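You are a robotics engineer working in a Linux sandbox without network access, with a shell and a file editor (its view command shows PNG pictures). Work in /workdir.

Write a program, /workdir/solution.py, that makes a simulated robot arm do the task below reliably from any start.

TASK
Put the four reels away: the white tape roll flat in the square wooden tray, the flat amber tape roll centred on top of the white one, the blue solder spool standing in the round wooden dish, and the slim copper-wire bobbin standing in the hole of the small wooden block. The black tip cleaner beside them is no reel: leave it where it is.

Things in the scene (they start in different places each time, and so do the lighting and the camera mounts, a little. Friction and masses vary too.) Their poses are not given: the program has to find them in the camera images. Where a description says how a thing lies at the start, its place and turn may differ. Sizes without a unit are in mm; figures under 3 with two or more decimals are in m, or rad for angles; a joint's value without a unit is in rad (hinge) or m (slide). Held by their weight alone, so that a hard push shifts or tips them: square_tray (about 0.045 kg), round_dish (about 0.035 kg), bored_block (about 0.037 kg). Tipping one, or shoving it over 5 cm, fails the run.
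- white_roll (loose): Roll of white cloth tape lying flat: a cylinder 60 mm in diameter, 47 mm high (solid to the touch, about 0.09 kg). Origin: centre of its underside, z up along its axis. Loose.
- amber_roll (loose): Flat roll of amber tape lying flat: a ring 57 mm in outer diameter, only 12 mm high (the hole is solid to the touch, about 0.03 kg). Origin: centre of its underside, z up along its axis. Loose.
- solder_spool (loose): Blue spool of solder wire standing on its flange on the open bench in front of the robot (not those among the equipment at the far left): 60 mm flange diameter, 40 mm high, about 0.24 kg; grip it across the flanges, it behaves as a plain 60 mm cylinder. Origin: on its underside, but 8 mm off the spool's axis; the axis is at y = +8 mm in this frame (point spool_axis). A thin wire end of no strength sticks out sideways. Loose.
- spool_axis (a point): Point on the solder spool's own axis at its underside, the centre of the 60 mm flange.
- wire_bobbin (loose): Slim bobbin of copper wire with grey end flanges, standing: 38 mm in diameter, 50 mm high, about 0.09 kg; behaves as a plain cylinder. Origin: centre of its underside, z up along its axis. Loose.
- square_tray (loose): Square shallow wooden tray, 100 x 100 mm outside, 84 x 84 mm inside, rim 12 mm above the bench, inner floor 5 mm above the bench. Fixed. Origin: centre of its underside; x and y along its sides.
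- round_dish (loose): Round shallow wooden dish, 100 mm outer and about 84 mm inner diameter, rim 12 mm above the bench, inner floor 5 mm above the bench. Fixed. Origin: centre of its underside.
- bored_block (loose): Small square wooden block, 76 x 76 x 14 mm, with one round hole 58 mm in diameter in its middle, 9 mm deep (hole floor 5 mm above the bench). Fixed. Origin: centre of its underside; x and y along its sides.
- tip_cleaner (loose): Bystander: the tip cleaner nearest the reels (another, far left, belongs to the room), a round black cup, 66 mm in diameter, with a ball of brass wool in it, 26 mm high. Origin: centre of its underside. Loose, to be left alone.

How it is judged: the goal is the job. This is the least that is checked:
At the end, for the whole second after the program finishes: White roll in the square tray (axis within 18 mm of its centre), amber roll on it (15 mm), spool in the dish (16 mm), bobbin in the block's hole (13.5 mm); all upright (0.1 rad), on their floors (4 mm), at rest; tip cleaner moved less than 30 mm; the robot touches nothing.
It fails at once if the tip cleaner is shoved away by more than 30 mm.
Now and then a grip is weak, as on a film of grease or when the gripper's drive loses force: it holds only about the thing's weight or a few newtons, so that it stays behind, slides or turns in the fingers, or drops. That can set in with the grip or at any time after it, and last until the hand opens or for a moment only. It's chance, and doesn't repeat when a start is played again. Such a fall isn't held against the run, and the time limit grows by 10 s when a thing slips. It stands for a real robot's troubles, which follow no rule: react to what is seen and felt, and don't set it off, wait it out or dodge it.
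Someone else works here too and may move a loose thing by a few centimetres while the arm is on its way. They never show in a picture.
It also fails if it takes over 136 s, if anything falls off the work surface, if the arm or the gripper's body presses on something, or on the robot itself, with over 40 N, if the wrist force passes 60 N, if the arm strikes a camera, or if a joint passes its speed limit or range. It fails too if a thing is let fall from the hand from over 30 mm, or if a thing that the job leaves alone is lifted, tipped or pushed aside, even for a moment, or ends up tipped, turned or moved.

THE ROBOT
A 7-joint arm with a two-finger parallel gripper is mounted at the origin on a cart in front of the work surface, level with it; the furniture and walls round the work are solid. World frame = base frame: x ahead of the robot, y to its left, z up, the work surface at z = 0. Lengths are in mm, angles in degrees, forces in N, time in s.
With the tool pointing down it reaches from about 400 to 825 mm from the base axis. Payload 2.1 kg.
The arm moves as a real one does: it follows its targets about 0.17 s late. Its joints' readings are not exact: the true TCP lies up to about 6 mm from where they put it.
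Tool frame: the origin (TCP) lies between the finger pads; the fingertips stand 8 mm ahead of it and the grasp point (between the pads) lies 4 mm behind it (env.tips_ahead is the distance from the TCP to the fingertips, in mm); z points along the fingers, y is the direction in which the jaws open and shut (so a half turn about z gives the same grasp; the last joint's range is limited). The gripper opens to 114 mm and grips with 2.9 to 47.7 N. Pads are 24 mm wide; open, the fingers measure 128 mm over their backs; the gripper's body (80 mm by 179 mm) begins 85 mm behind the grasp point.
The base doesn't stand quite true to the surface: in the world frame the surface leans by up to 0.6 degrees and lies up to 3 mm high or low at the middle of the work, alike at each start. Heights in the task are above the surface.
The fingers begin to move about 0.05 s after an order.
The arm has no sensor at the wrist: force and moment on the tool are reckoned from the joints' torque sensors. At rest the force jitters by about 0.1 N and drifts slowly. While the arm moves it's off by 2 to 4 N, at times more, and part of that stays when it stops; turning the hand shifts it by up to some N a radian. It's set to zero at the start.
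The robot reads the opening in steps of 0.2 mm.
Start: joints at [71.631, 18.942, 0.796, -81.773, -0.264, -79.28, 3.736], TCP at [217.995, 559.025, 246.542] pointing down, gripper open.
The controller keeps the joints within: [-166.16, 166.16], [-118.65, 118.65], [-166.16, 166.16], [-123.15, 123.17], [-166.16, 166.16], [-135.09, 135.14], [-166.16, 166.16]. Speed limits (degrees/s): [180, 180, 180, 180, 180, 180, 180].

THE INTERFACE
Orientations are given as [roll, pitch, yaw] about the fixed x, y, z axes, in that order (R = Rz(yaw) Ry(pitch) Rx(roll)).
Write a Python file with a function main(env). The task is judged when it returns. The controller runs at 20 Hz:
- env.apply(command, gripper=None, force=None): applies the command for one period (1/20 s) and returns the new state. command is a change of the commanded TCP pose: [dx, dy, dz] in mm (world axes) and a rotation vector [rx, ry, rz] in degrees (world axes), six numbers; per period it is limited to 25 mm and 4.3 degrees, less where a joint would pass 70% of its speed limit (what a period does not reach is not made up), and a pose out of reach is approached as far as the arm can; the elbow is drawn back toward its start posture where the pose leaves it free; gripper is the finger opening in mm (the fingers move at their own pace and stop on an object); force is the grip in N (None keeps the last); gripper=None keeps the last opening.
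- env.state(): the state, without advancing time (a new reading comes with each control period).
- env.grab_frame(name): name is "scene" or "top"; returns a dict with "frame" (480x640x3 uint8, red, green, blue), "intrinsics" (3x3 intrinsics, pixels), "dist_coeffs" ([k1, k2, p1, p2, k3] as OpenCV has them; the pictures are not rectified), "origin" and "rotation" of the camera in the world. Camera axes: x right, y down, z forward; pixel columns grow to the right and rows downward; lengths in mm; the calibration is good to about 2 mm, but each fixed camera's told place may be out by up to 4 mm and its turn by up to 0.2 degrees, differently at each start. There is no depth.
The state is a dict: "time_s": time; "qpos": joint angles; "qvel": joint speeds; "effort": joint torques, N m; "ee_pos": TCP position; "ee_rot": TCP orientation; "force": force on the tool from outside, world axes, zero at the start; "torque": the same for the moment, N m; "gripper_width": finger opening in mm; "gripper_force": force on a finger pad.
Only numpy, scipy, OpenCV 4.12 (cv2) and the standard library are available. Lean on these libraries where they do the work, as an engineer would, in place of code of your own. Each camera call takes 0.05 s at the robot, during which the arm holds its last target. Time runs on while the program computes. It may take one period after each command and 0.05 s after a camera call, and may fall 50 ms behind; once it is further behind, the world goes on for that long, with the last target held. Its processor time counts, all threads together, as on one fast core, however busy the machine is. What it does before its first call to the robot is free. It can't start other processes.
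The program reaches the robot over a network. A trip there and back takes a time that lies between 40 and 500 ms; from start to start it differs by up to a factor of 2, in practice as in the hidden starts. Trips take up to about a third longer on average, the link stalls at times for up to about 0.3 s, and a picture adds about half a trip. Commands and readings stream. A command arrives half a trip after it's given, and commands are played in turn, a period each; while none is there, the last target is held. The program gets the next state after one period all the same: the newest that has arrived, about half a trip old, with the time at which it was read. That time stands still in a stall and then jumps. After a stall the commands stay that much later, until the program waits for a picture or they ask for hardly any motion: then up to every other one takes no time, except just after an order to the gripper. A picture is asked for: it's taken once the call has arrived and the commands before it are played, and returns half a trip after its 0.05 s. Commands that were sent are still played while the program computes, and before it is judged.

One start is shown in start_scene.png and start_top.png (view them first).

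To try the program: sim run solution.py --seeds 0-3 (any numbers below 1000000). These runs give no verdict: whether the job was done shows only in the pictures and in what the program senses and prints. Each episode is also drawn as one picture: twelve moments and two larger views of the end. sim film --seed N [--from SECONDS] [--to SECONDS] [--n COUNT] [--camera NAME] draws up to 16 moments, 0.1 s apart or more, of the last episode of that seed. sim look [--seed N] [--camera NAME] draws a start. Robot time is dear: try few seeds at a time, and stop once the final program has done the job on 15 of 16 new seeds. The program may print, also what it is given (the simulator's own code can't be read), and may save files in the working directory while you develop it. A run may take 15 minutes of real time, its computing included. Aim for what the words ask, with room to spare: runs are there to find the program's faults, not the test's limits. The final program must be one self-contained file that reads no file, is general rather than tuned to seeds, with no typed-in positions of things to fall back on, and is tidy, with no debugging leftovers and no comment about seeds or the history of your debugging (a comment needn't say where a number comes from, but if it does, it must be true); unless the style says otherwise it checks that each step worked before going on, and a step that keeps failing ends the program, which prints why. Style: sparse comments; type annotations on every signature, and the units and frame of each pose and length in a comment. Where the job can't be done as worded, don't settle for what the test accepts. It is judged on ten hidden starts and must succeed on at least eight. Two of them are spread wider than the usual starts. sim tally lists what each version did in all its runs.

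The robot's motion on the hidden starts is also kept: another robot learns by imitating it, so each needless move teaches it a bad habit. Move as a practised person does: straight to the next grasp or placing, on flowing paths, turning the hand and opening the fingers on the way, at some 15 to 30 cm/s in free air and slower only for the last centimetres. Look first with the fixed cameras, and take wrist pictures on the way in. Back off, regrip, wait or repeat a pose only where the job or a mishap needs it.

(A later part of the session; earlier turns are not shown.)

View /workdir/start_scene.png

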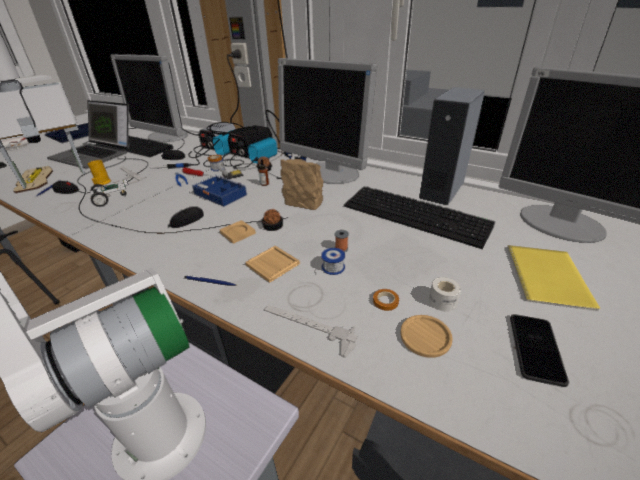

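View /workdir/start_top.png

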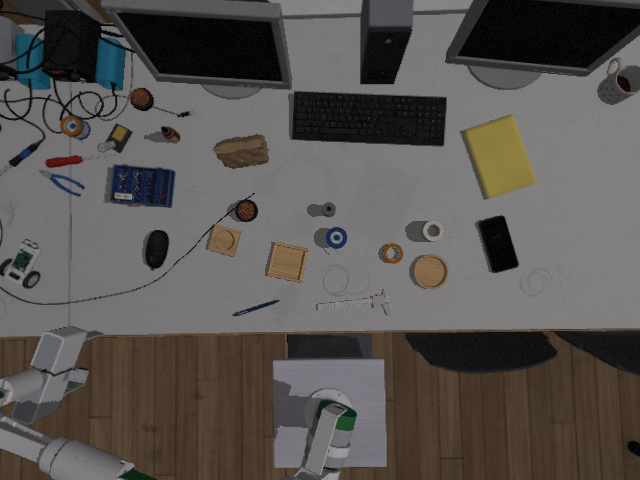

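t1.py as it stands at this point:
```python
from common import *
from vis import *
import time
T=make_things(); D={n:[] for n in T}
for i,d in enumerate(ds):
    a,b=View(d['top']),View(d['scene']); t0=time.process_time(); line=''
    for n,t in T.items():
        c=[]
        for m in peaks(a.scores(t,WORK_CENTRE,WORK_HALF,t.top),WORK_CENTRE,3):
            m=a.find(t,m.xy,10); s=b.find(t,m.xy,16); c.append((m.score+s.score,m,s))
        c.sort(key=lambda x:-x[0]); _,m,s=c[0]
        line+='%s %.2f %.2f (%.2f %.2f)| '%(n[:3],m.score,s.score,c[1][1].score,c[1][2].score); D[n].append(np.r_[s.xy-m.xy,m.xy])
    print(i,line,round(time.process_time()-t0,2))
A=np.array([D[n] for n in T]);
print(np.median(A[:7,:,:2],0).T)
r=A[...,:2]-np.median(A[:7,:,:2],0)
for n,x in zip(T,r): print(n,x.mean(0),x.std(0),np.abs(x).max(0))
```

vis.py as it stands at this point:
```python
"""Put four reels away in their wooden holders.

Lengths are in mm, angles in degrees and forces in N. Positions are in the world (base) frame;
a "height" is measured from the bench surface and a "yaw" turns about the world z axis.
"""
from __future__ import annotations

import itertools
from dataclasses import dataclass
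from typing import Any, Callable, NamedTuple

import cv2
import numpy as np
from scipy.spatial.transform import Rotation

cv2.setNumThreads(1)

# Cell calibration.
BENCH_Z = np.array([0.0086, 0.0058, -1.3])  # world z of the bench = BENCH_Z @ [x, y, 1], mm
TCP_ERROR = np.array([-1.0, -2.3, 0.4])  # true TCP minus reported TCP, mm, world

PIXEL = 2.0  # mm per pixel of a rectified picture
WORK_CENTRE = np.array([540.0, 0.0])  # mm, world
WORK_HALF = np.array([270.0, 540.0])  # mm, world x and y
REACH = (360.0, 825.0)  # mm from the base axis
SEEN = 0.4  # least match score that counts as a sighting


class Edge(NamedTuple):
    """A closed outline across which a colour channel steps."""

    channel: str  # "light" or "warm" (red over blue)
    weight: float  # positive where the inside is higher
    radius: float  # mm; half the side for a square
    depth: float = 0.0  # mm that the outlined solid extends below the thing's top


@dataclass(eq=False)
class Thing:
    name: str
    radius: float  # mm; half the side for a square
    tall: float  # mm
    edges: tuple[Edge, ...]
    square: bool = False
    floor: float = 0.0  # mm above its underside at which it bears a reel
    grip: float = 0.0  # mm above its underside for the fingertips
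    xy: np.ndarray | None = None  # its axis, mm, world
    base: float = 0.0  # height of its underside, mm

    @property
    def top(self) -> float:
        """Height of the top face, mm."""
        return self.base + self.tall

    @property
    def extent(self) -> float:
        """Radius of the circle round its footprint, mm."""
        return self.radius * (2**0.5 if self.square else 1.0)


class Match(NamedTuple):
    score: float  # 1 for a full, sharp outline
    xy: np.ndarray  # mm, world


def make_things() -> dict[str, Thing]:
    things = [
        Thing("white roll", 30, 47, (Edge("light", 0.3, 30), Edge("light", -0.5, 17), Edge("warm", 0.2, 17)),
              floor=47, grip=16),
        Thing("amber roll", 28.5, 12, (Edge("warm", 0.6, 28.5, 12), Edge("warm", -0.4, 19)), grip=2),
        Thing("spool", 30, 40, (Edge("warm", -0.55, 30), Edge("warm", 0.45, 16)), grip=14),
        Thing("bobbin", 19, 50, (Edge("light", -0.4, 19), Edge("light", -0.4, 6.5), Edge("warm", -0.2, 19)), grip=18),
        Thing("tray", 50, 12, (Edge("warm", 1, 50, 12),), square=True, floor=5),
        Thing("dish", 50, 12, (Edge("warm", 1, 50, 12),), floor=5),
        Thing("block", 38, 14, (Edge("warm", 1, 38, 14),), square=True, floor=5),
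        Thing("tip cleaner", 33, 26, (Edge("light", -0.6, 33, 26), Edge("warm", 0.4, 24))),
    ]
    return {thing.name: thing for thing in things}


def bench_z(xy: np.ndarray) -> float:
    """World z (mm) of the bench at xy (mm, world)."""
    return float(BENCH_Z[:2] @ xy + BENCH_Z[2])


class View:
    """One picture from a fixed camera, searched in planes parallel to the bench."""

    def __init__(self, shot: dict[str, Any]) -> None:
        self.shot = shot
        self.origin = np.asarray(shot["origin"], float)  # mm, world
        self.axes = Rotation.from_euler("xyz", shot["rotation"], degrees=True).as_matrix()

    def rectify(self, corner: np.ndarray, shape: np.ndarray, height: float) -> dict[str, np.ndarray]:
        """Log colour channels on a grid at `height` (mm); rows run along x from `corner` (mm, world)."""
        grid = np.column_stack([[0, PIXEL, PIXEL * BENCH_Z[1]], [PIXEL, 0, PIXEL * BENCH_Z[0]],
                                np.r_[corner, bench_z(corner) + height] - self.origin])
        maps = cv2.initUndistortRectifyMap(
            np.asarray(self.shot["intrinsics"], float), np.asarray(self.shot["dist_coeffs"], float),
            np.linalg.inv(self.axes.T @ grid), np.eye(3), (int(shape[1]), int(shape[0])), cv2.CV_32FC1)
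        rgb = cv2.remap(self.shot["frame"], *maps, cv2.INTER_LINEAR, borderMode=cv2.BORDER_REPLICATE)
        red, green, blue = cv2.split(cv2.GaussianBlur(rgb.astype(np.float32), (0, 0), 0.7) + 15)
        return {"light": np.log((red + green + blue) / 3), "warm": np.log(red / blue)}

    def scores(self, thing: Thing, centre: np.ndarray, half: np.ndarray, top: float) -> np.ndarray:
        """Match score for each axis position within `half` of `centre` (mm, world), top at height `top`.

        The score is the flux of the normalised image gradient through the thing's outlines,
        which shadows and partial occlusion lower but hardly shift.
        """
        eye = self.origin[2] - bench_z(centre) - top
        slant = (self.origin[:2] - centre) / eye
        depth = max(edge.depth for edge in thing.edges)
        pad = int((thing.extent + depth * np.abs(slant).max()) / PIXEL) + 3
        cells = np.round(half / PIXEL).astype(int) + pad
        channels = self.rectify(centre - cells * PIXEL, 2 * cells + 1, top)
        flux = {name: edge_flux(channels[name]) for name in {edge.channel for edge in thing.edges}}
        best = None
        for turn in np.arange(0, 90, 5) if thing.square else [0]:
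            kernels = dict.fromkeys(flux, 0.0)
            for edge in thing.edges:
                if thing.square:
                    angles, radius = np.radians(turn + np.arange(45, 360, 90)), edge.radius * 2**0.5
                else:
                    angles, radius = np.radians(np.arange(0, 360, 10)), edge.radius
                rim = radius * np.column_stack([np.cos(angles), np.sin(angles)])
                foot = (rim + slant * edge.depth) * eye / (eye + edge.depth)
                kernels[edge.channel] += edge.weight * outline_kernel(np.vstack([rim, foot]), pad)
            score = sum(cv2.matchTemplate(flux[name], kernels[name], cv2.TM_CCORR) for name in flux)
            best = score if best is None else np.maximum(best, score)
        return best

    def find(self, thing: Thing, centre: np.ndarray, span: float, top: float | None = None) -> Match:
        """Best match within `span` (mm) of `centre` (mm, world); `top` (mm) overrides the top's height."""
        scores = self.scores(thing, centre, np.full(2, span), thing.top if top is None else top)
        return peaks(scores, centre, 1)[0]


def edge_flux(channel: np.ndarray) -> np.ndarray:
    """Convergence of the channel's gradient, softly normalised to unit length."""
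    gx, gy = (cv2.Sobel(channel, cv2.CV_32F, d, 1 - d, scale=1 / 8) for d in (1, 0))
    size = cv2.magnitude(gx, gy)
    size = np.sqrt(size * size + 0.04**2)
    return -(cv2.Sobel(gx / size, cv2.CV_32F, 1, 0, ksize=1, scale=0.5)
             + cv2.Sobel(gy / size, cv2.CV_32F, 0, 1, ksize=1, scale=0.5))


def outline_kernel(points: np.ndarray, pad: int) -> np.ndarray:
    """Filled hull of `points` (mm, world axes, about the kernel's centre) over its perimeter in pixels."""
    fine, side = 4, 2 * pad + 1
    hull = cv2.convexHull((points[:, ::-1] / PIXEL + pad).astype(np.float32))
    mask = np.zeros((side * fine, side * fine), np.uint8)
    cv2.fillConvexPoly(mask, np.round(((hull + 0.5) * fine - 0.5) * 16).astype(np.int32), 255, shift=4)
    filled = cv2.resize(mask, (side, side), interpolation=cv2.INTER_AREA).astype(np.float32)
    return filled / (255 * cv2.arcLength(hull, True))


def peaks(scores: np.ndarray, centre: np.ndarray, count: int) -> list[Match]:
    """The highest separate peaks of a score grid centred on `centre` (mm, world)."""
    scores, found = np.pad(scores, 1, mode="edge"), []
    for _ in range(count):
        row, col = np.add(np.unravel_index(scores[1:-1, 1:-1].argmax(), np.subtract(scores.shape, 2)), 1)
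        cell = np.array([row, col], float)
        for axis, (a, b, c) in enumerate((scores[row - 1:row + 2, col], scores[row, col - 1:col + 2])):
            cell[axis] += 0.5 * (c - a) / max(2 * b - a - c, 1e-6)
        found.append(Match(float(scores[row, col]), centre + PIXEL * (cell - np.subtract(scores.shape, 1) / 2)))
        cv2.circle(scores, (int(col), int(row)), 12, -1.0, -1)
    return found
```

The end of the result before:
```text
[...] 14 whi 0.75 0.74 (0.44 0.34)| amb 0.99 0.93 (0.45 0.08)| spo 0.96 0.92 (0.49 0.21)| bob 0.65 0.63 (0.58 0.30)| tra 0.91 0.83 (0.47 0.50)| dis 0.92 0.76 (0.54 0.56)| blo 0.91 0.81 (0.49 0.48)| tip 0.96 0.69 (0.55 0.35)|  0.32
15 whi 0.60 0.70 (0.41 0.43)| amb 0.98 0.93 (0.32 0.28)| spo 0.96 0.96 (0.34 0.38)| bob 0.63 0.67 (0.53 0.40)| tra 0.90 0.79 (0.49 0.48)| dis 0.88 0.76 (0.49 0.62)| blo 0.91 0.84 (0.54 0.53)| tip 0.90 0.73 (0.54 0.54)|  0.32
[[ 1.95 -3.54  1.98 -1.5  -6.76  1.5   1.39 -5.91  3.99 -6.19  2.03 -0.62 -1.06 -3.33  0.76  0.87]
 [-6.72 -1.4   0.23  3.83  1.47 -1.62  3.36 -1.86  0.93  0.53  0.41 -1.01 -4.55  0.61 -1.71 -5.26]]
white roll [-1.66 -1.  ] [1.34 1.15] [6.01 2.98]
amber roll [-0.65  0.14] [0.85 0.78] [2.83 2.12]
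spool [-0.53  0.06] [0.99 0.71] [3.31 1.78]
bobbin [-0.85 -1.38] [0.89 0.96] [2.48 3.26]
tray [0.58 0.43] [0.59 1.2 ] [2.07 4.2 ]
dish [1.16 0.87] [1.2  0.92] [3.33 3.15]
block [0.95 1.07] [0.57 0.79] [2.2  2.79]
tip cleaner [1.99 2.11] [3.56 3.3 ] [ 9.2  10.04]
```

```bash
cd /workdir; cat >> t1.py <<'E'
r=np.hypot(A[...,2],A[...,3]);print(np.sort(r[:7].ravel())[:15],np.sort(r[:7].ravel())[-8:])
P=A[...,2:].transpose(1,0,2);dd=np.linalg.norm(P[:,:,None]-P[:,None],axis=-1).min(0);print(dd)
def busy(v,h):
    half=WORK_HALF+100
    c=v.rectify(WORK_CENTRE-half,(2*half/PIXEL).astype(int),h)
    return (c['light']<np.median(c['light'])-.75)|(np.abs(c['warm']-np.median(c['warm']))>.2)
O=[]
for d in ds[:12]:
    a,b=View(d['top']),View(d['scene']);k=np.ones((7,7),np.uint8)
    lo=cv2.morphologyEx(busy(a,0).astype(np.uint8),cv2.MORPH_OPEN,k);hi=cv2.morphologyEx((busy(a,90)&busy(b,90)).astype(np.uint8),cv2.MORPH_OPEN,k)
    O.append((np.dstack([lo,lo,hi])*255)[::-1,::-1])
cv2.imwrite('pics/z.png',np.vstack([np.hstack(O[i:i+3]) for i in range(0,12,3)]))
E
python3 t1.py | tail -10
cat > probe2.py <<'E'
import numpy as np, time
from scipy.spatial.transform import Rotation as Rot
def main(env):
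    np.set_printoptions(precision=1,suppress=True,linewidth=200)
    for i in range(5): env.grab_frame('top'); s=env.state(); print(s['time_s'],s['ee_pos'])
    for i in range(8): s=env.apply(np.zeros(6)); print(s['time_s'],s['ee_pos'],s['ee_rot'])
    p=s['ee_pos'].copy()
    for q,n in (((400,300,110),30),((320,240,110),25),((320,240,110),8),((320,240,40),15),((320,240,40),8),((400,300,110),20),((400,300,110),10)):
        d=(np.array(q)-p)/n
        for i in range(n):
            s=env.apply(np.r_[d,0,0,0]);p=p+d
            if i%5==4 or i==n-1: print(p,s['ee_pos'],np.hypot(*s['ee_pos'][:2]).round(1),s['ee_rot'],s['qpos'])
E
sim run probe2.py --seeds 0
```

View /workdir/pics/z.png

```text
tip cleaner [1.99 2.11] [3.56 3.3 ] [ 9.2  10.04]
[425.1  426.71 430.48 432.92 433.47 433.68 442.27 446.4  446.73 449.27 450.06 455.43 465.27 467.84 470.05] [703.57 704.75 704.89 706.55 707.03 708.11 718.22 721.23]
[[  0.    90.93 169.81 107.9  128.49 109.25 123.17 136.38]
 [ 90.93   0.   100.4   80.15 117.02 108.69 123.17  91.23]
 [169.81 100.4    0.    77.53 116.87 135.84 115.54  98.44]
 [107.9   80.15  77.53   0.   121.22 141.13 123.84  88.14]
 [128.49 117.02 116.87 121.22   0.   144.14 137.01 125.53]
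 [109.25 108.69 135.84 141.13 144.14   0.   125.96 128.51]
 [123.17 123.17 115.54 123.84 137.01 125.96   0.   122.25]
 [136.38  91.23  98.44  88.14 125.53 128.51 122.25   0.  ]]
seed 0: ran (8.1 s)
  peaks (forces smoothed over 0.04 s; joint_speed as a share of its limit): {'wrist_N': 1.51, 'joint_speed': 0.15}
  printed:
    0.1 [216.3 561.  246.3]
    0.2167 [216.2 561.  246.3]
    0.325 [216.3 561.  246.3]
    0.4417 [216.3 560.9 246.3]
    0.5583 [216.3 560.9 246.3]
    0.6083 [216.3 561.  246.3] [-179.7   -0.2   68.7]
    0.6583 [216.3 560.9 246.3] [-179.7   -0.2   68.7]
    0.7083 [216.3 561.  246.3] [-179.7   -0.2   68.7]
    0.7583 [216.3 561.  246.3] [-179.7   -0.2   68.7]
    0.8083 [216.3 561.  246.3] [-179.7   -0.2   68.7]
    0.8583 [216.3 561.  246.3] [-179.7   -0.2   68.7]
    0.9 [216.3 561.  246.3] [-179.7   -0.2   68.7]
    0.9583 [216.3 561.  246.3] [-179.7   -0.2   68.7]
    [246.9 517.5 223.6] [222.2 551.7 241.9] 594.8 [-179.8   -0.4   69.1] [ 71.1  18.2   0.5 -83.3   0.1 -78.    2.5]
    [277.5 474.  200.8] [253.6 510.4 221.1] 569.9 [-179.9   -0.3   68.9] [ 68.4  16.2  -1.5 -88.8   0.6 -74.7  -2.1]
    [308.1 430.5 178.1] [284.8 467.1 198.5] 547.1 [-179.9   -0.4   69.1] [ 65.3  14.7  -3.5 -93.9   1.  -71.1  -7.5]
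    [338.8 387.  155.4] [315.8 423.8 175.8] 528.5 [-180.    -0.4   69.2] [ 61.8  13.8  -5.4 -98.1   1.5 -67.8 -13.2]
    [369.4 343.5 132.7] [346.9 380.4 153.5] 514.8 [180.   -0.4  69.2] [  57.8   13.7   -7.2 -101.5    2.   -64.5  -19.2]
    [400. 300. 110.] [377.1 338.8 133.4] 506.9 [179.9  -0.6  69.2] [  53.5   14.1   -8.7 -104.     2.6  -61.5  -25.3]
    [384. 288. 110.] [398.2 296.5 114.3] 496.4 [179.8  -0.2  68.3] [  49.7   14.6  -10.1 -106.3    2.9  -59.1  -29.9]
    [368. 276. 110.] [382.9 284.1 110.5] 476.8 [-180.    -0.    68.8] [  49.6   12.7   -9.8 -109.1    2.6  -58.3  -30.1]
    [352. 264. 110.] [366.6 271.9 110.4] 456.4 [-180.    -0.    68.7] [  50.2   10.5  -10.  -111.9    2.2  -57.8  -29.5]
    [336. 252. 110.] [350.5 259.7 110.4] 436.2 [180.   -0.   68.7] [  51.     8.2  -10.3 -114.5    1.7  -57.4  -28.9]
    [320. 240. 110.] [334.4 247.7 110.4] 416.2 [180.   -0.   68.7] [  51.8    5.9  -10.7 -117.     1.3  -57.1  -28.2]
    [320. 240. 110.] [321.6 238.2 110.4] 400.2 [-179.9    0.2   68.7] [  52.5    4.2  -11.  -118.8    1.   -57.3  -27.7]
    [320. 240. 110.] [322.  238.6 110.3] 400.7 [180.   -0.   68.7] [  52.6    4.1  -11.1 -119.     0.9  -57.   -27.7]
    [320.  240.   86.7] [322.7 238.8 104.9] 401.4 [179.9  -0.3  68.7] [  52.6    4.5  -11.2 -119.4    1.   -55.9  -27.8]
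    [320.  240.   63.3] [322.  238.3  82.4] 400.6 [180.   -0.1  68.7] [  53.1    6.5  -11.8 -120.7    1.7  -52.8  -28.4]
    [320. 240.  40.] [321.8 238.3  58.8] 400.4 [-180.    -0.    68.7] [  54.4    9.1  -13.5 -121.8    2.8  -49.3  -29.4]
    [320. 240.  40.] [321.6 237.9  42. ] 400.0 [-180.     0.    68.7] [  56.3   11.3  -15.6 -122.4    4.1  -46.9  -30.6]
    [320. 240.  40.] [321.8 238.1  40.7] 400.3 [180.   -0.   68.7] [  56.5   11.5  -15.9 -122.4    4.3  -46.6  -30.7]
    [340.  255.   57.5] [323.6 239.8  43.8] 402.8 [-179.7    0.5   68.7] [  56.4   11.8  -15.9 -121.5    4.3  -47.8  -30.8]
    [360. 270.  75.] [346.1 256.6  61.2] 430.8 [179.9  -0.1  68.7] [  55.7   12.7  -15.7 -117.4    4.4  -50.3  -31.1]
    [380.  285.   92.5] [366.1 271.3  78.7] 455.6 [180.   -0.   68.7] [  54.7   13.9  -15.2 -113.1    4.5  -53.5  -31.4]
    [400. 300. 110.] [386.  286.3  96.2] 480.6 [180.   -0.1  68.7] [  53.5   15.1  -14.5 -108.7    4.5  -56.6  -31.6]
    [400. 300. 110.] [400.5 296.8 108.8] 498.5 [180.   -0.1  68.7] [  52.2   16.   -13.4 -105.6    4.3  -58.8  -31.6]
    [400. 300. 110.] [401.8 297.4 109.4] 499.8 [-180.     0.1   68.6] [  51.4   16.   -12.6 -105.4    4.   -59.1  -31.4]
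seed 0 drawn, picture: /workdir/pics/film_18_0.png
1 run
```

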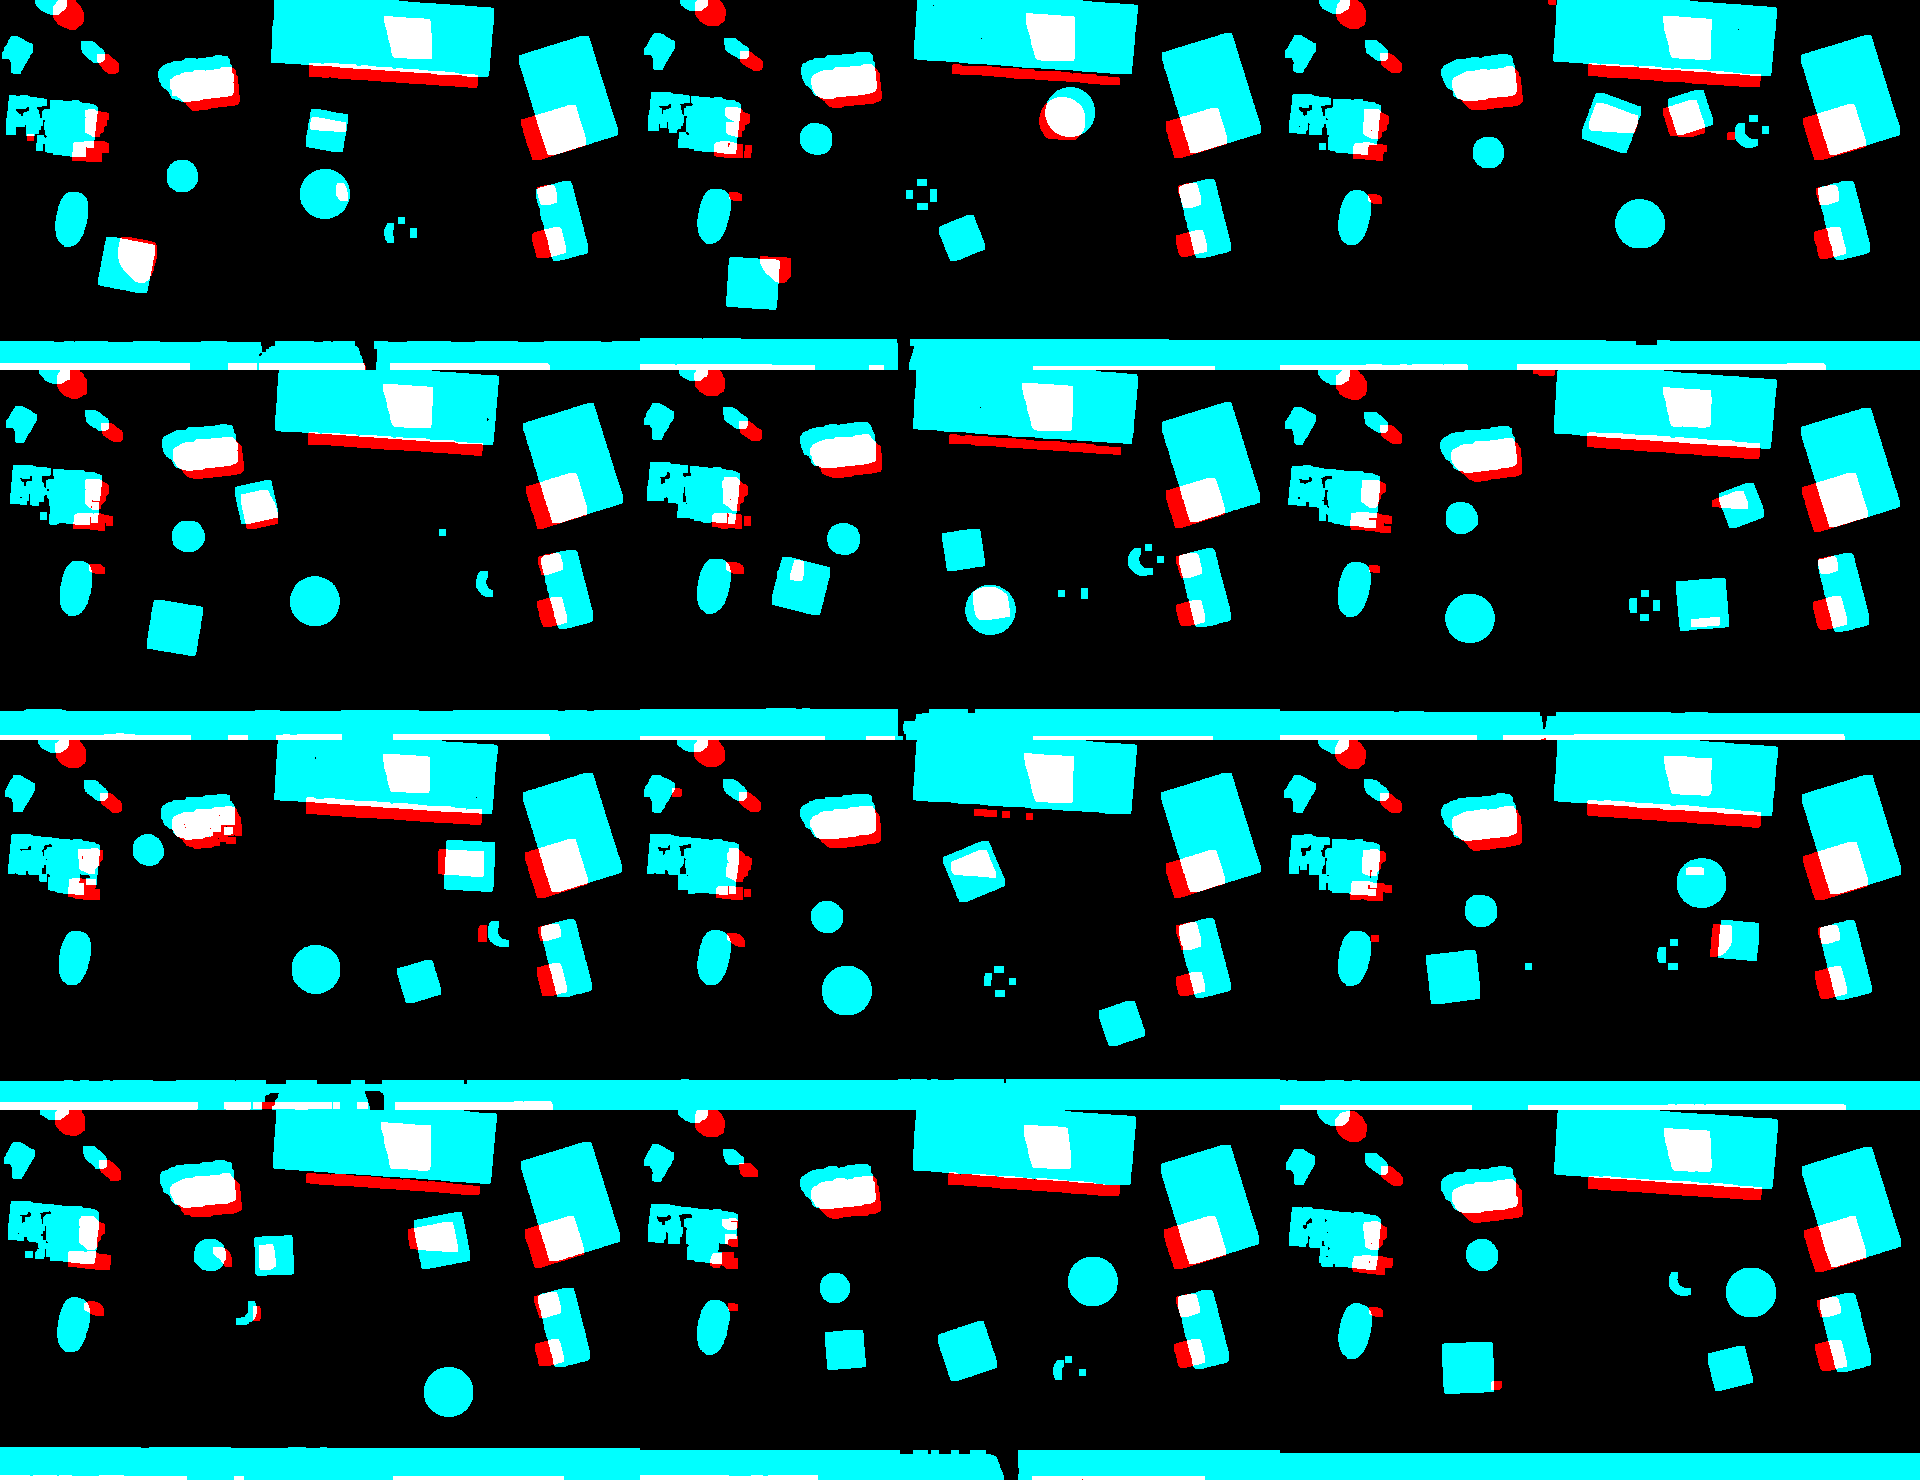

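```bash
cd /workdir; python3 - <<'E'
s=open('vis.py').read()
s=s.replace('''SEEN = 0.4  # least match score that counts as a sighting
''','''SEEN, GLIMPSED = 0.5, 0.25  # match scores: enough to place a thing anew, enough to confirm its place
NUDGE = 70.0  # mm; how far round its last known place a thing is looked for

PERIOD = 0.05  # s
CRUISE_SPEED, GUARDED_SPEED, TOUCH_SPEED = 270.0, 65.0, 25.0  # mm/s
TURN_SPEED = 55.0  # degrees/s
ACCELERATION = 700.0  # mm/s^2
INNER_RADIUS = 420.0  # mm from the base axis that paths stay outside
HEADROOM = 22.0  # mm kept above anything that is passed over
JAW_GAP = 16.0  # mm between each open finger and the reel
BODY_RISE = 89.0  # mm from the fingertips up to the gripper's body
GRIP_FORCE, TOUCH_FORCE = 20.0, 4.0  # N
ATTEMPTS = 4

# Reel: (what it goes on or in, mm off centre still taken as put away).
GOALS = {"white roll": ("tray", 13.0), "amber roll": ("white roll", 9.0),
         "spool": ("dish", 13.0), "bobbin": ("block", 11.0)}


class Mishap(Exception):
    """A step went wrong and may be tried again."""


class GiveUp(Exception):
    """The job cannot be finished."""
''')
s=s.replace('''Thing("bobbin", 19, 50, (Edge("light", -0.4, 19), Edge("light", -0.4, 6.5), Edge("warm", -0.2, 19)), grip=18),''','''Thing("bobbin", 19, 50, (Edge("light", -0.3, 19), Edge("light", -0.35, 6.5), Edge("warm", -0.3, 19),
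                                 Edge("warm", 0.45, 18, 47)), grip=18),''')
s+='''

def stands_out(view: View, corner: np.ndarray, shape: np.ndarray, height: float) -> np.ndarray:
    """Mask of grid cells at `height` (mm) from `corner` (mm, world) that are unlike the bare bench."""
    channels = view.rectify(corner, shape, height)
    light, warm = (channels[name] - np.median(channels[name][::4, ::4]) for name in ("light", "warm"))
    return (light < -0.75) | (np.abs(warm) > 0.2)


class Bench:
    """What the fixed cameras know about the things on the bench."""

    def __init__(self, env: Any) -> None:
        self.env = env
        self.things = make_things()
        self.bias = {"top": np.zeros(2), "scene": np.zeros(2)}  # seen minus true position, mm, world
        top, scene = self.view("top"), self.view("scene")
        pairs = []
        for thing in sorted(self.things.values(), key=lambda t: t.name in ("white roll", "bobbin")):
            pair = self.search(thing, top, scene)
            if pair is None:
                raise GiveUp(f"cannot find the {thing.name}")
            thing.xy = pair[0].xy
            pairs.append((thing, *pair))
        # The cameras are off independently, so the truth is taken to lie between them.
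        gap = np.median([b.xy - a.xy for _, a, b in pairs], axis=0)
        self.bias = {"top": -0.45 * gap, "scene": 0.55 * gap}
        for thing, a, b in pairs:
            thing.xy = self.fuse(a, b)
        self.clutter = self.map_clutter(top, scene)

    def view(self, camera: str) -> View:
        return View(self.env.grab_frame(camera))

    def others(self, *left_out: Thing) -> list[Thing]:
        return [t for t in self.things.values() if t not in left_out and t.xy is not None]

    def fuse(self, top: Match, scene: Match) -> np.ndarray:
        """Position (mm, world) from both cameras' matches."""
        a, b = top.xy - self.bias["top"], scene.xy - self.bias["scene"]
        if np.linalg.norm(a - b) < 5:
            return (a + b) / 2
        return a if top.score > GLIMPSED else b

    def search(self, thing: Thing, top: View, scene: View) -> tuple[Match, Match] | None:
        """Search the whole work area from above and let the scene camera pick among the candidates."""
        pairs = []
        for rough in peaks(top.scores(thing, WORK_CENTRE, WORK_HALF, thing.top), WORK_CENTRE, 5):
            taken = any(np.linalg.norm(t.xy - rough.xy) < t.radius for t in self.others(thing))
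            if not taken and REACH[0] < np.linalg.norm(rough.xy) < REACH[1]:
                above = top.find(thing, rough.xy, 8)
                pairs.append((above, scene.find(thing, above.xy, 14)))
                if above.score + pairs[-1][1].score > 1.5:
                    break
        best = max(pairs, key=lambda pair: pair[0].score + pair[1].score, default=None)
        return best if best and best[0].score + best[1].score > 1.6 * SEEN else None

    def map_clutter(self, top: View, scene: View) -> np.ndarray:
        """Rows of [x, y (mm, world), radius, height (mm)] that cover whatever else lies on the bench."""
        corner, shape = WORK_CENTRE - WORK_HALF - 40, (2 * (WORK_HALF + 40) / PIXEL).astype(int)
        mask = stands_out(top, corner, shape, 0).astype(np.uint8)
        for thing in self.things.values():
            row, col = ((thing.xy - corner) / PIXEL).astype(int)
            cv2.circle(mask, (int(col), int(row)), int((thing.extent + 14) / PIXEL), 0, -1)
        _, labels = cv2.connectedComponents(cv2.morphologyEx(mask, cv2.MORPH_OPEN, np.ones((7, 7), np.uint8)))
        # A blob is tall if the scene camera also sees something 90 mm above most of it.
        raised = np.bincount(labels.ravel(), stands_out(scene, corner, shape, 90).ravel())
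        heights = np.where(raised > 0.65 * np.bincount(labels.ravel()), 140.0, 25.0)
        cells = 4 * np.argwhere(labels[::4, ::4])
        return np.column_stack([corner + PIXEL * cells, np.full(len(cells), 5.0), heights[labels[tuple(cells.T)]]])

    def obstacles(self, *left_out: Thing) -> np.ndarray:
        """Rows of [x, y (mm, world), radius, height (mm)] for everything but `left_out`."""
        return np.vstack([self.clutter, [[*t.xy, t.extent, t.top] for t in self.others(*left_out)]])

    def resight(self, thing: Thing, view: View, camera: str) -> bool:
        """Look for `thing` round its last known place and follow it if it has moved."""
        centre = thing.xy + self.bias[camera]
        scores = view.scores(thing, centre, np.full(2, NUDGE), thing.top)
        best = peaks(scores, centre, 1)[0]
        middle = len(scores) // 2
        here = peaks(scores[middle - 5:middle + 6, middle - 5:middle + 6], centre, 1)[0]
        match = best if best.score > max(SEEN, here.score + 0.1) else here
        print(f"DBG {camera} {thing.name} here {here.score:.2f} {np.round(here.xy-centre,1)} best {best.score:.2f} {np.round(best.xy-centre,1)}")
        if match.score > SEEN and np.linalg.norm(match.xy - centre) > 4:
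            thing.xy = match.xy - self.bias[camera]
        return match.score > SEEN or (match.score > GLIMPSED and match.score >= best.score)

    def look(self, wanted: list[Thing], also: list[Thing] = ()) -> list[Thing]:
        """Update things from fresh pictures and return those of `wanted` that neither camera sees."""
        for camera in ("scene", "top"):
            view = self.view(camera)
            wanted = [thing for thing in wanted if not self.resight(thing, view, camera)]
            for thing in also if camera == "scene" else ():
                self.resight(thing, view, camera)
            if not wanted:
                break
        return wanted

    def support(self, reel: Thing, xy: np.ndarray) -> float:
        """Height (mm) at which `reel` would rest at xy (mm, world)."""
        height = 0.0
        for thing in self.others(reel):
            off = np.linalg.norm(thing.xy - xy)
            if thing.floor and off < thing.radius - 8:
                inside = off < thing.radius - reel.radius or thing.floor == thing.tall
                height = max(height, thing.base + thing.floor if inside else thing.top)
        return height


class Arm:
    """Moves the fingertips: a pose is [x, y (mm, world), height (mm), yaw (degrees)], tool pointing down."""

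    def __init__(self, env: Any) -> None:
        self.env = env
        self.state = env.state()
        self.target = np.r_[self.tips, self.state["ee_rot"][2]]
        self.held: Thing | None = None

    @property
    def tips(self) -> np.ndarray:
        """Measured [x, y (mm, world), height (mm)] of the point between the fingertips."""
        x, y, z = self.state["ee_pos"] + TCP_ERROR
        return np.array([x, y, z - self.env.tips_ahead - bench_z(np.array([x, y]))])

    @property
    def width(self) -> float:
        """Finger opening, mm."""
        return self.state["gripper_width"]

    def step(self, pose: np.ndarray, opening: float | None = None) -> None:
        """Command `pose` and `opening` (mm) for one period; raises if the held reel is gone."""
        dx, dy, rise, turn = pose - self.target
        self.state = self.env.apply([dx, dy, rise + BENCH_Z[:2] @ [dx, dy], 0, 0, turn], opening, GRIP_FORCE)
        self.target = np.array(pose, float)
        if self.held and self.width < 2 * self.held.radius - 8:
            reel, self.held = self.held, None
            raise Mishap(f"the {reel.name} slipped from the fingers")

    def glide(self, route: np.ndarray, yaw: float, opening: float | None = None) -> None:
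        """Flow through `route` (rows of [x, y, height], mm), turning to `yaw` and opening (mm) once clear."""
        points = np.vstack([self.target[:3], route])
        legs = np.diff(points, axis=0)
        times = np.r_[0, np.cumsum(np.linalg.norm(legs * [1, 1, 1.4], axis=1) / CRUISE_SPEED + 1e-6)]
        clear = times[1]
        turn = yaw - self.target[3]
        times[2:] = np.interp(times[2:], [clear, times[-1]], [clear, max(times[-1], clear + abs(turn) / TURN_SPEED)])
        yaws = self.target[3] + turn * np.interp(times, [clear, times[-1]], [0, 1])
        window = np.hanning(11)[1:-1]
        ticks = PERIOD * np.arange(2 - len(window), np.ceil(times[-1] / PERIOD) + len(window))
        path = np.column_stack([np.convolve(np.interp(ticks, times, column), window / window.sum(), "valid")
                                for column in (*points.T, yaws)])
        for tick, pose in enumerate(path):
            self.step(pose, opening if tick * PERIOD > clear + 0.3 or tick == len(path) - 1 else None)

    def lower(self, xy: np.ndarray, height: float, guard_from: float, touch_from: float) -> bool:
        """Go down over xy (mm, world) to `height`, slower below the other two heights (mm); True on contact."""
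        speed, steady, late = 0.0, 0, 0
        forces = [self.state["force"][2]]
        while late < 12 and (self.tips[2] > height + 1 or self.target[2] > height):
            if steady == 8:  # sideways motion has died down, so the reading shows where the target really is
                self.target[:2] = self.tips[:2]
            steady += 1
            now = self.target[2]
            speed = min(speed + ACCELERATION * PERIOD, 0.6 * CRUISE_SPEED, *(
                np.sqrt(limit**2 + ACCELERATION * max(now - level, 0))
                for limit, level in ((GUARDED_SPEED, guard_from), (TOUCH_SPEED, touch_from))))
            aside = xy - self.target[:2]
            aside *= min(1.0, 2.0 / max(np.linalg.norm(aside), 1e-6))
            if np.linalg.norm(aside) > 1.9 and steady <= 8:
                steady = 0
            late += now <= height
            self.step(np.r_[self.target[:2] + aside, max(now - speed * PERIOD, height), self.target[3]])
            if self.state["force"][2] > np.median(forces) + TOUCH_FORCE and self.tips[2] < guard_from + 25:
                self.step(np.r_[self.target[:2], min(self.tips[2], self.target[2] + 24), self.target[3]])
                return True
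            forces.append(self.state["force"][2])
        return False

    def grip(self, reel: Thing) -> None:
        for _ in range(30):
            before = self.width
            self.step(self.target, 0.0)
            gripping = self.state["gripper_force"] > 0.7 * GRIP_FORCE and abs(self.width - before) < 0.5
            if gripping or self.width < 2 * reel.radius - 8:
                break
        if abs(self.width - 2 * reel.radius) > 4 or not gripping:
            raise Mishap(f"no firm grip on the {reel.name}")
        self.held = reel

    def release(self, opening: float) -> None:
        """Open to `opening` (mm), waiting only until the fingers are well clear."""
        self.held = None
        for _ in range(30):
            self.step(self.target, opening)
            if self.width > opening - 1.5 * JAW_GAP:
                return
        raise GiveUp("the fingers do not open")


def jaw_opening(reel: Thing) -> float:
    """Opening (mm) with which the fingers pass down beside `reel`."""
    return 2 * (reel.radius + JAW_GAP)


class Job:
    def __init__(self, env: Any) -> None:
        self.bench = Bench(env)
        self.arm = Arm(env)
        self.eye = self.bench.eye
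        self.reels = [self.bench.things[name] for name in GOALS]
        self.unchecked: list[Thing] = []

    def holder(self, reel: Thing) -> Thing:
        return self.bench.things[GOALS[reel.name][0]]

    def is_away(self, reel: Thing) -> bool:
        holder = self.holder(reel)
        return (np.linalg.norm(reel.xy - holder.xy) < GOALS[reel.name][1]
                and abs(reel.base - holder.base - holder.floor) < 1)

    def next_reel(self) -> Thing | None:
        """First reel of the shortest tour that deals with a holder before what goes on it."""
        todo = [reel for reel in self.reels if not self.is_away(reel)]
        best, shortest = None, np.inf
        for order in itertools.permutations(todo) if todo else ():
            if any(self.holder(reel) in order[i:] for i, reel in enumerate(order)):
                continue
            stops = [self.arm.target[:2]]
            for reel in order:
                holder = self.holder(reel)
                stops += [reel.xy, self.holder(holder).xy if holder in order else holder.xy]
            length = np.linalg.norm(np.diff(stops, axis=0), axis=1).sum()
            if length < shortest:
                best, shortest = order[0], length
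        return best

    def choose_yaw(self, reel: Thing, xy: np.ndarray, tips: float, *left_out: Thing) -> float:
        """Yaw (degrees) near the present one that keeps the hand clear at xy (mm, world), height `tips` (mm)."""
        yaws = np.degrees(np.arctan2(xy[1], xy[0])) + np.arange(-110, 111, 3.0)
        yaws = np.r_[yaws, np.clip(self.arm.target[3], yaws[0], yaws[-1])]
        near = self.bench.obstacles(reel, *left_out)
        near = near[np.linalg.norm(near[:, :2] - xy, axis=1) < 160 + near[:, 2]]
        local = ((near[:, :2] - xy) @ [1, 1j]) * np.exp(-1j * np.radians(yaws))[:, None]
        cost = 0.02 * (yaws - self.arm.target[3]) ** 2
        # Boxes in the tool frame as x limits, half length in y and rise over the tips (mm): fingers, body, bracket.
        for back, front, half, rise in ((-12, 12, jaw_opening(reel) / 2 + 10, 0), (-40, 40, 90, BODY_RISE),
                                        (-85, 0, 20, BODY_RISE - 15)):
            gap = np.hypot(local.real - np.clip(local.real, back, front),
                           np.maximum(np.abs(local.imag) - half, 0)) - near[:, 2]
            gap = gap[:, near[:, 3] > tips + rise - 5].min(axis=1, initial=np.inf)
            cost += 3 * np.maximum(24 - gap, 0) ** 2
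        # The scene camera should see the reel between the fingers, not behind one.
        sight = np.degrees(np.arctan2(*(xy - self.eye)[::-1]))
        cost += 0.15 * np.maximum(np.abs((yaws - sight + 90) % 180 - 90) - 25, 0) ** 2
        return float(yaws[cost.argmin()])

    def travel(self, xy: np.ndarray, height: float, yaw: float, opening: float | None = None) -> None:
        """Rise, then arc over all that is in the way to xy (mm, world), arriving no lower than `height` (mm)."""
        start, reel = self.arm.target, self.arm.held
        line = np.linspace(start[:2], xy, 25)
        radii = np.linalg.norm(line, axis=1)
        line *= np.maximum(min(INNER_RADIUS, radii[0], radii[-1]) / radii, 1)[:, None]
        things = self.bench.obstacles(*([reel] if reel else []))
        gap = np.linalg.norm(line[:, None] - things[:, :2], axis=2) - things[:, 2]
        hanging = reel.grip if reel else 0.0
        tall = things[:, 3] > BODY_RISE
        over = np.where(gap < np.where(tall, 45, 85), things[:, 3] + hanging, 0)
        under_body = np.where(gap < 120, things[:, 3] - BODY_RISE + 15, 0)
        need = np.maximum(over, under_body).max(axis=1) + HEADROOM
        need = np.maximum(need, hanging + 36 if reel else 50 + HEADROOM)
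        need[0], need[-1] = max(need[0], start[2]), max(need[-1], height)
        hull = cv2.convexHull(np.float32([*enumerate(need), (0, -1), (len(need) - 1, -1)]))[:, 0]
        hull = hull[hull[:, 1] > 0]
        hull = hull[hull[:, 0].argsort()]
        self.arm.glide(np.column_stack([line, np.interp(np.arange(len(need)), *hull.T)]), yaw, opening)

    def aim(self, reel: Thing, thing: Thing, grip_height: float, hover: float, opening: float | None) -> None:
        """Come to height `hover` (mm) over `thing`, following it if a look shows that it has moved."""
        for _ in range(ATTEMPTS):
            xy = thing.xy
            self.travel(xy, hover, self.choose_yaw(reel, xy, grip_height, thing), opening)
            near = [t for t in self.bench.others(reel, thing)
                    if t.top > grip_height and np.linalg.norm(t.xy - xy) < t.extent + 100]
            checks = [t for t in self.unchecked if t is not thing]
            unseen = self.bench.look([thing], near + checks)
            self.unchecked = []
            if unseen:
                print("DBG unseen", thing.name)
            turn = self.choose_yaw(reel, thing.xy, grip_height, thing) - self.arm.target[3]
            if np.linalg.norm(thing.xy - xy) < 10 and abs(turn) < 20:
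                return
        raise Mishap(f"the {thing.name} keeps moving")

    def pick(self, reel: Thing) -> None:
        height = reel.base + reel.grip
        self.aim(reel, reel, height, reel.top + HEADROOM, jaw_opening(reel))
        touched = self.arm.lower(reel.xy, height, reel.top + 5, height)
        if touched and self.arm.tips[2] > min(height + 10, reel.top - 4):
            raise Mishap(f"the fingers met something above the grip on the {reel.name}")
        self.arm.grip(reel)

    def place(self, reel: Thing) -> None:
        holder = self.holder(reel)
        hold = self.arm.tips[2] - reel.base  # fingertips above the reel's underside, mm
        height = holder.base + holder.floor + hold
        self.aim(reel, holder, height, holder.top + hold + HEADROOM, None)
        touched = self.arm.lower(holder.xy, height - 3.5, self.arm.target[2], height + 2)
        print(f"DBG place {reel.name} touched {touched} at {self.arm.tips[2]-height:.1f} xy err {np.round(self.arm.tips[:2]-holder.xy,1)} yaw {self.arm.target[3]:.0f} t {self.arm.state['time_s']}")
        self.arm.release(jaw_opening(reel))
        reel.xy, reel.base = self.arm.tips[:2], holder.base + holder.floor
        self.unchecked.append(reel)

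    def run(self) -> None:
        while reel := self.next_reel():
            self.pick(reel)
            self.place(reel)
        self.travel(self.arm.target[:2], 130, self.arm.target[3])
        print("DBG final", self.bench.look(self.reels))
        for r in self.reels: print("DBG", r.name, r.xy - self.holder(r).xy)


def main(env: Any) -> None:
    try:
        Job(env).run()
    except (GiveUp, Mishap) as reason:
        print(f"Stopped: {reason}.")
'''
s=s.replace("        pairs = []\n        for thing in sorted","        self.eye = scene.origin[:2]  # scene camera, mm, world\n        pairs = []\n        for thing in sorted")
open('solution.py','w').write(s)
E
cat > dev.py <<'E'
import pickle, time, sys, types, numpy as np
m=types.ModuleType('sol'); sys.modules['sol']=m
exec(compile(open('/workdir/solution.py').read(),'solution.py','exec'),m.__dict__)
class Tap:
    def __init__(s,env): s.env=env; s.tips_ahead=env.tips_ahead; s.log=[]; s.pics=[]
    def state(s): return s.env.state()
    def apply(s,c,g=None,f=None):
        r=s.env.apply(c,g,f); s.log.append(dict(r,c=np.array(c),g=g)); return r
    def grab_frame(s,n):
        r=s.env.grab_frame(n); j=getattr(s,'job',None)
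        s.pics.append((n,s.env.state(),r,j and {k:(t.xy,t.base) for k,t in j.bench.things.items()},j and j.bench.bias)); return r
def run(env,T=Tap):
    t=T(env); old=m.Job.run
    def r(self): t.job=self; return old(self)
    m.Job.run=r
    try: m.main(t)
    finally:
        m.Job.run=old
        if env.state()['time_s']>0: 
            t.grab_frame('top'); t.grab_frame('scene')
        f='/workdir/data/r_%d.pkl'%time.time_ns(); pickle.dump((t.log,t.pics),open(f,'wb')); print(f)
def main(env): run(env)
E
sim run dev.py --seeds 0-1
```

```text
seed 0: ran (31.98 s, 0.2 s of it while the program computed)
  peaks (forces smoothed over 0.04 s; joint_speed as a share of its limit): {'wrist_N': 12.66, 'joint_speed': 0.18}
  printed:
    DBG scene spool here 0.78 [-0.1  0.1] best 0.78 [-0.1  0.1]
    DBG scene dish here 0.65 [-2.5 -0. ] best 0.65 [-2.5 -0. ]
    DBG scene white roll here 0.65 [-1.7 -2.2] best 0.65 [-1.7 -2.2]
    DBG place spool touched True at -0.1 xy err [-3.  -1.9] yaw 40 t 8.2
    DBG scene bobbin here 0.82 [-0.8 -0.8] best 0.82 [-0.8 -0.8]
    DBG scene spool here 0.57 [-2.8  3.1] best 0.57 [-2.8  3.1]
    DBG scene block here 0.76 [ 0.  -0.1] best 0.76 [ 0.  -0.1]
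    DBG place bobbin touched True at -0.2 xy err [-1.5  0.1] yaw 32 t 14.4417
    DBG scene white roll here 0.32 [-1.3 -1.4] best 0.32 [-1.3 -1.4]
    DBG scene spool here 0.76 [ 1.2 -0.3] best 0.76 [ 1.2 -0.3]
    DBG scene bobbin here 0.47 [1.2 4.2] best 0.47 [1.2 4.2]
    DBG scene tray here 0.69 [0.7 1.5] best 0.69 [0.7 1.5]
    DBG place white roll touched True at -0.8 xy err [-1.1 -1.6] yaw 36 t 22.3333
    DBG scene amber roll here 0.88 [-0.3 -0.4] best 0.88 [-0.3 -0.4]
    DBG scene tip cleaner here 0.67 [ 1.9 -0.1] best 0.67 [ 1.9 -0.1]
    DBG scene white roll here 0.71 [ 3.2 11. ] best 0.71 [3.2 9.5]
    DBG scene white roll here 0.17 [-11.   -2.2] best 0.46 [-65.4 -34.8]
    DBG top white roll here 0.47 [-6.7 -6.6] best 0.47 [-6.7 -6.6]
    DBG place amber roll touched True at -0.2 xy err [-0.9 -1.3] yaw 37 t 29.0417
    DBG scene white roll here 0.36 [ 7.4 -6.3] best 0.42 [-65.6 -35.3]
    DBG scene amber roll here 0.88 [-0.4  6. ] best 0.88 [-0.4  6. ]
    DBG scene spool here 0.94 [ 1.7 -0.4] best 0.94 [ 1.7 -0.4]
    DBG scene bobbin here 0.47 [1.3 4.2] best 0.47 [1.3 4.2]
    DBG top white roll here 0.52 [ -5.2 -11. ] best 0.52 [ -5.2 -10.2]
    DBG final []
    DBG white roll [-4.13597541 -3.08330184]
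    DBG amber roll [ 3.60649681 15.58546227]
    DBG spool [-4.94478301  0.7322729 ]
    DBG bobbin [-1.33895761  0.06855373]
    /workdir/data/r_1799215465855741958.pkl
seed 1: ran (31.79 s, 0.16 s of it while the program computed)
  peaks (forces smoothed over 0.04 s; joint_speed as a share of its limit): {'wrist_N': 11.19, 'joint_speed': 0.33}
  printed:
    DBG scene spool here 0.95 [-0.3 -0.5] best 0.95 [-0.3 -0.5]
    DBG scene bobbin here 0.72 [-0.2 -0.3] best 0.72 [-0.2 -0.3]
    DBG scene dish here 0.71 [1.5 0.9] best 0.71 [1.5 0.9]
    DBG place spool touched True at -0.4 xy err [-2.6 -0.7] yaw 20 t 8.1667
    DBG scene bobbin here 0.89 [ 0.2 -0.3] best 0.89 [ 0.2 -0.3]
    DBG scene spool here 0.96 [-0.1  8. ] best 0.96 [-0.1  8. ]
    DBG scene block here 0.80 [ 0.4 -0. ] best 0.80 [ 0.4 -0. ]
    DBG scene spool here 0.97 [0.3 0.2] best 0.97 [0.3 0.2]
    DBG place bobbin touched True at -0.1 xy err [-2.2  0.1] yaw 20 t 14.3
    DBG scene white roll here 0.41 [-1.9 -0.6] best 0.41 [-1.9 -0.6]
    DBG scene bobbin here 0.63 [-1.3  8.2] best 0.63 [-1.3  8.2]
    DBG scene tray here 0.71 [0.5 0.4] best 0.71 [0.5 0.4]
    DBG place white roll touched True at 0.4 xy err [-1.6 -1.7] yaw 34 t 21.8833
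    DBG scene amber roll here 0.96 [ 0.1 -0.4] best 0.96 [ 0.1 -0.4]
    DBG scene spool here 0.96 [ 0. -0.] best 0.96 [ 0. -0.]
    DBG scene dish here 0.63 [2.2 1.2] best 0.63 [2.2 1.2]
    DBG scene white roll here 0.80 [-1.4  6.4] best 0.80 [-1.4  6.4]
    DBG scene white roll here 0.29 [ 3.7 11. ] best 0.46 [57.6 71. ]
    DBG top white roll here 0.48 [ 1.1 -0.2] best 0.48 [ 1.1 -0.2]
    DBG place amber roll touched True at -0.3 xy err [-1.6 -1.3] yaw 63 t 28.7667
    DBG scene white roll here 0.32 [-11. -11.] best 0.39 [-57.9 -18.7]
    DBG scene amber roll here 0.95 [-2.4  4.3] best 0.95 [-2.4  4.3]
    DBG scene spool here 0.95 [ 0. -0.] best 0.95 [ 0. -0.]
    DBG scene bobbin here 0.61 [-0.7 -0.3] best 0.61 [-0.7 -0.3]
    DBG top white roll here 0.31 [ 3.2 -1.3] best 0.37 [-7.3 19.2]
    DBG final [Thing(name='white roll', radius=30, tall=47, edges=(Edge(channel='light', weight=0.3, radius=30, depth=0.0), Edge(channel='light', weight=-0.5, radius=17, depth=0.0), Edge(channel='warm', weight=0.2, radius=17, depth=0.0)), square=False, floor=47, grip=16, xy=array([377.47300318, 386.02474085]), base=5.0)]
    DBG white roll [-3.53134017  4.51929953]
    DBG amber roll [-4.22325816  2.37254589]
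    DBG spool [-2.31693013  7.08077721]
    DBG bobbin [-2.98212799  8.86878947]
    /workdir/data/r_1799215464937180074.pkl
seed 0 drawn, picture: /workdir/pics/film_20_0.png
seed 1 drawn, picture: /workdir/pics/film_20_1.png
2 run
```

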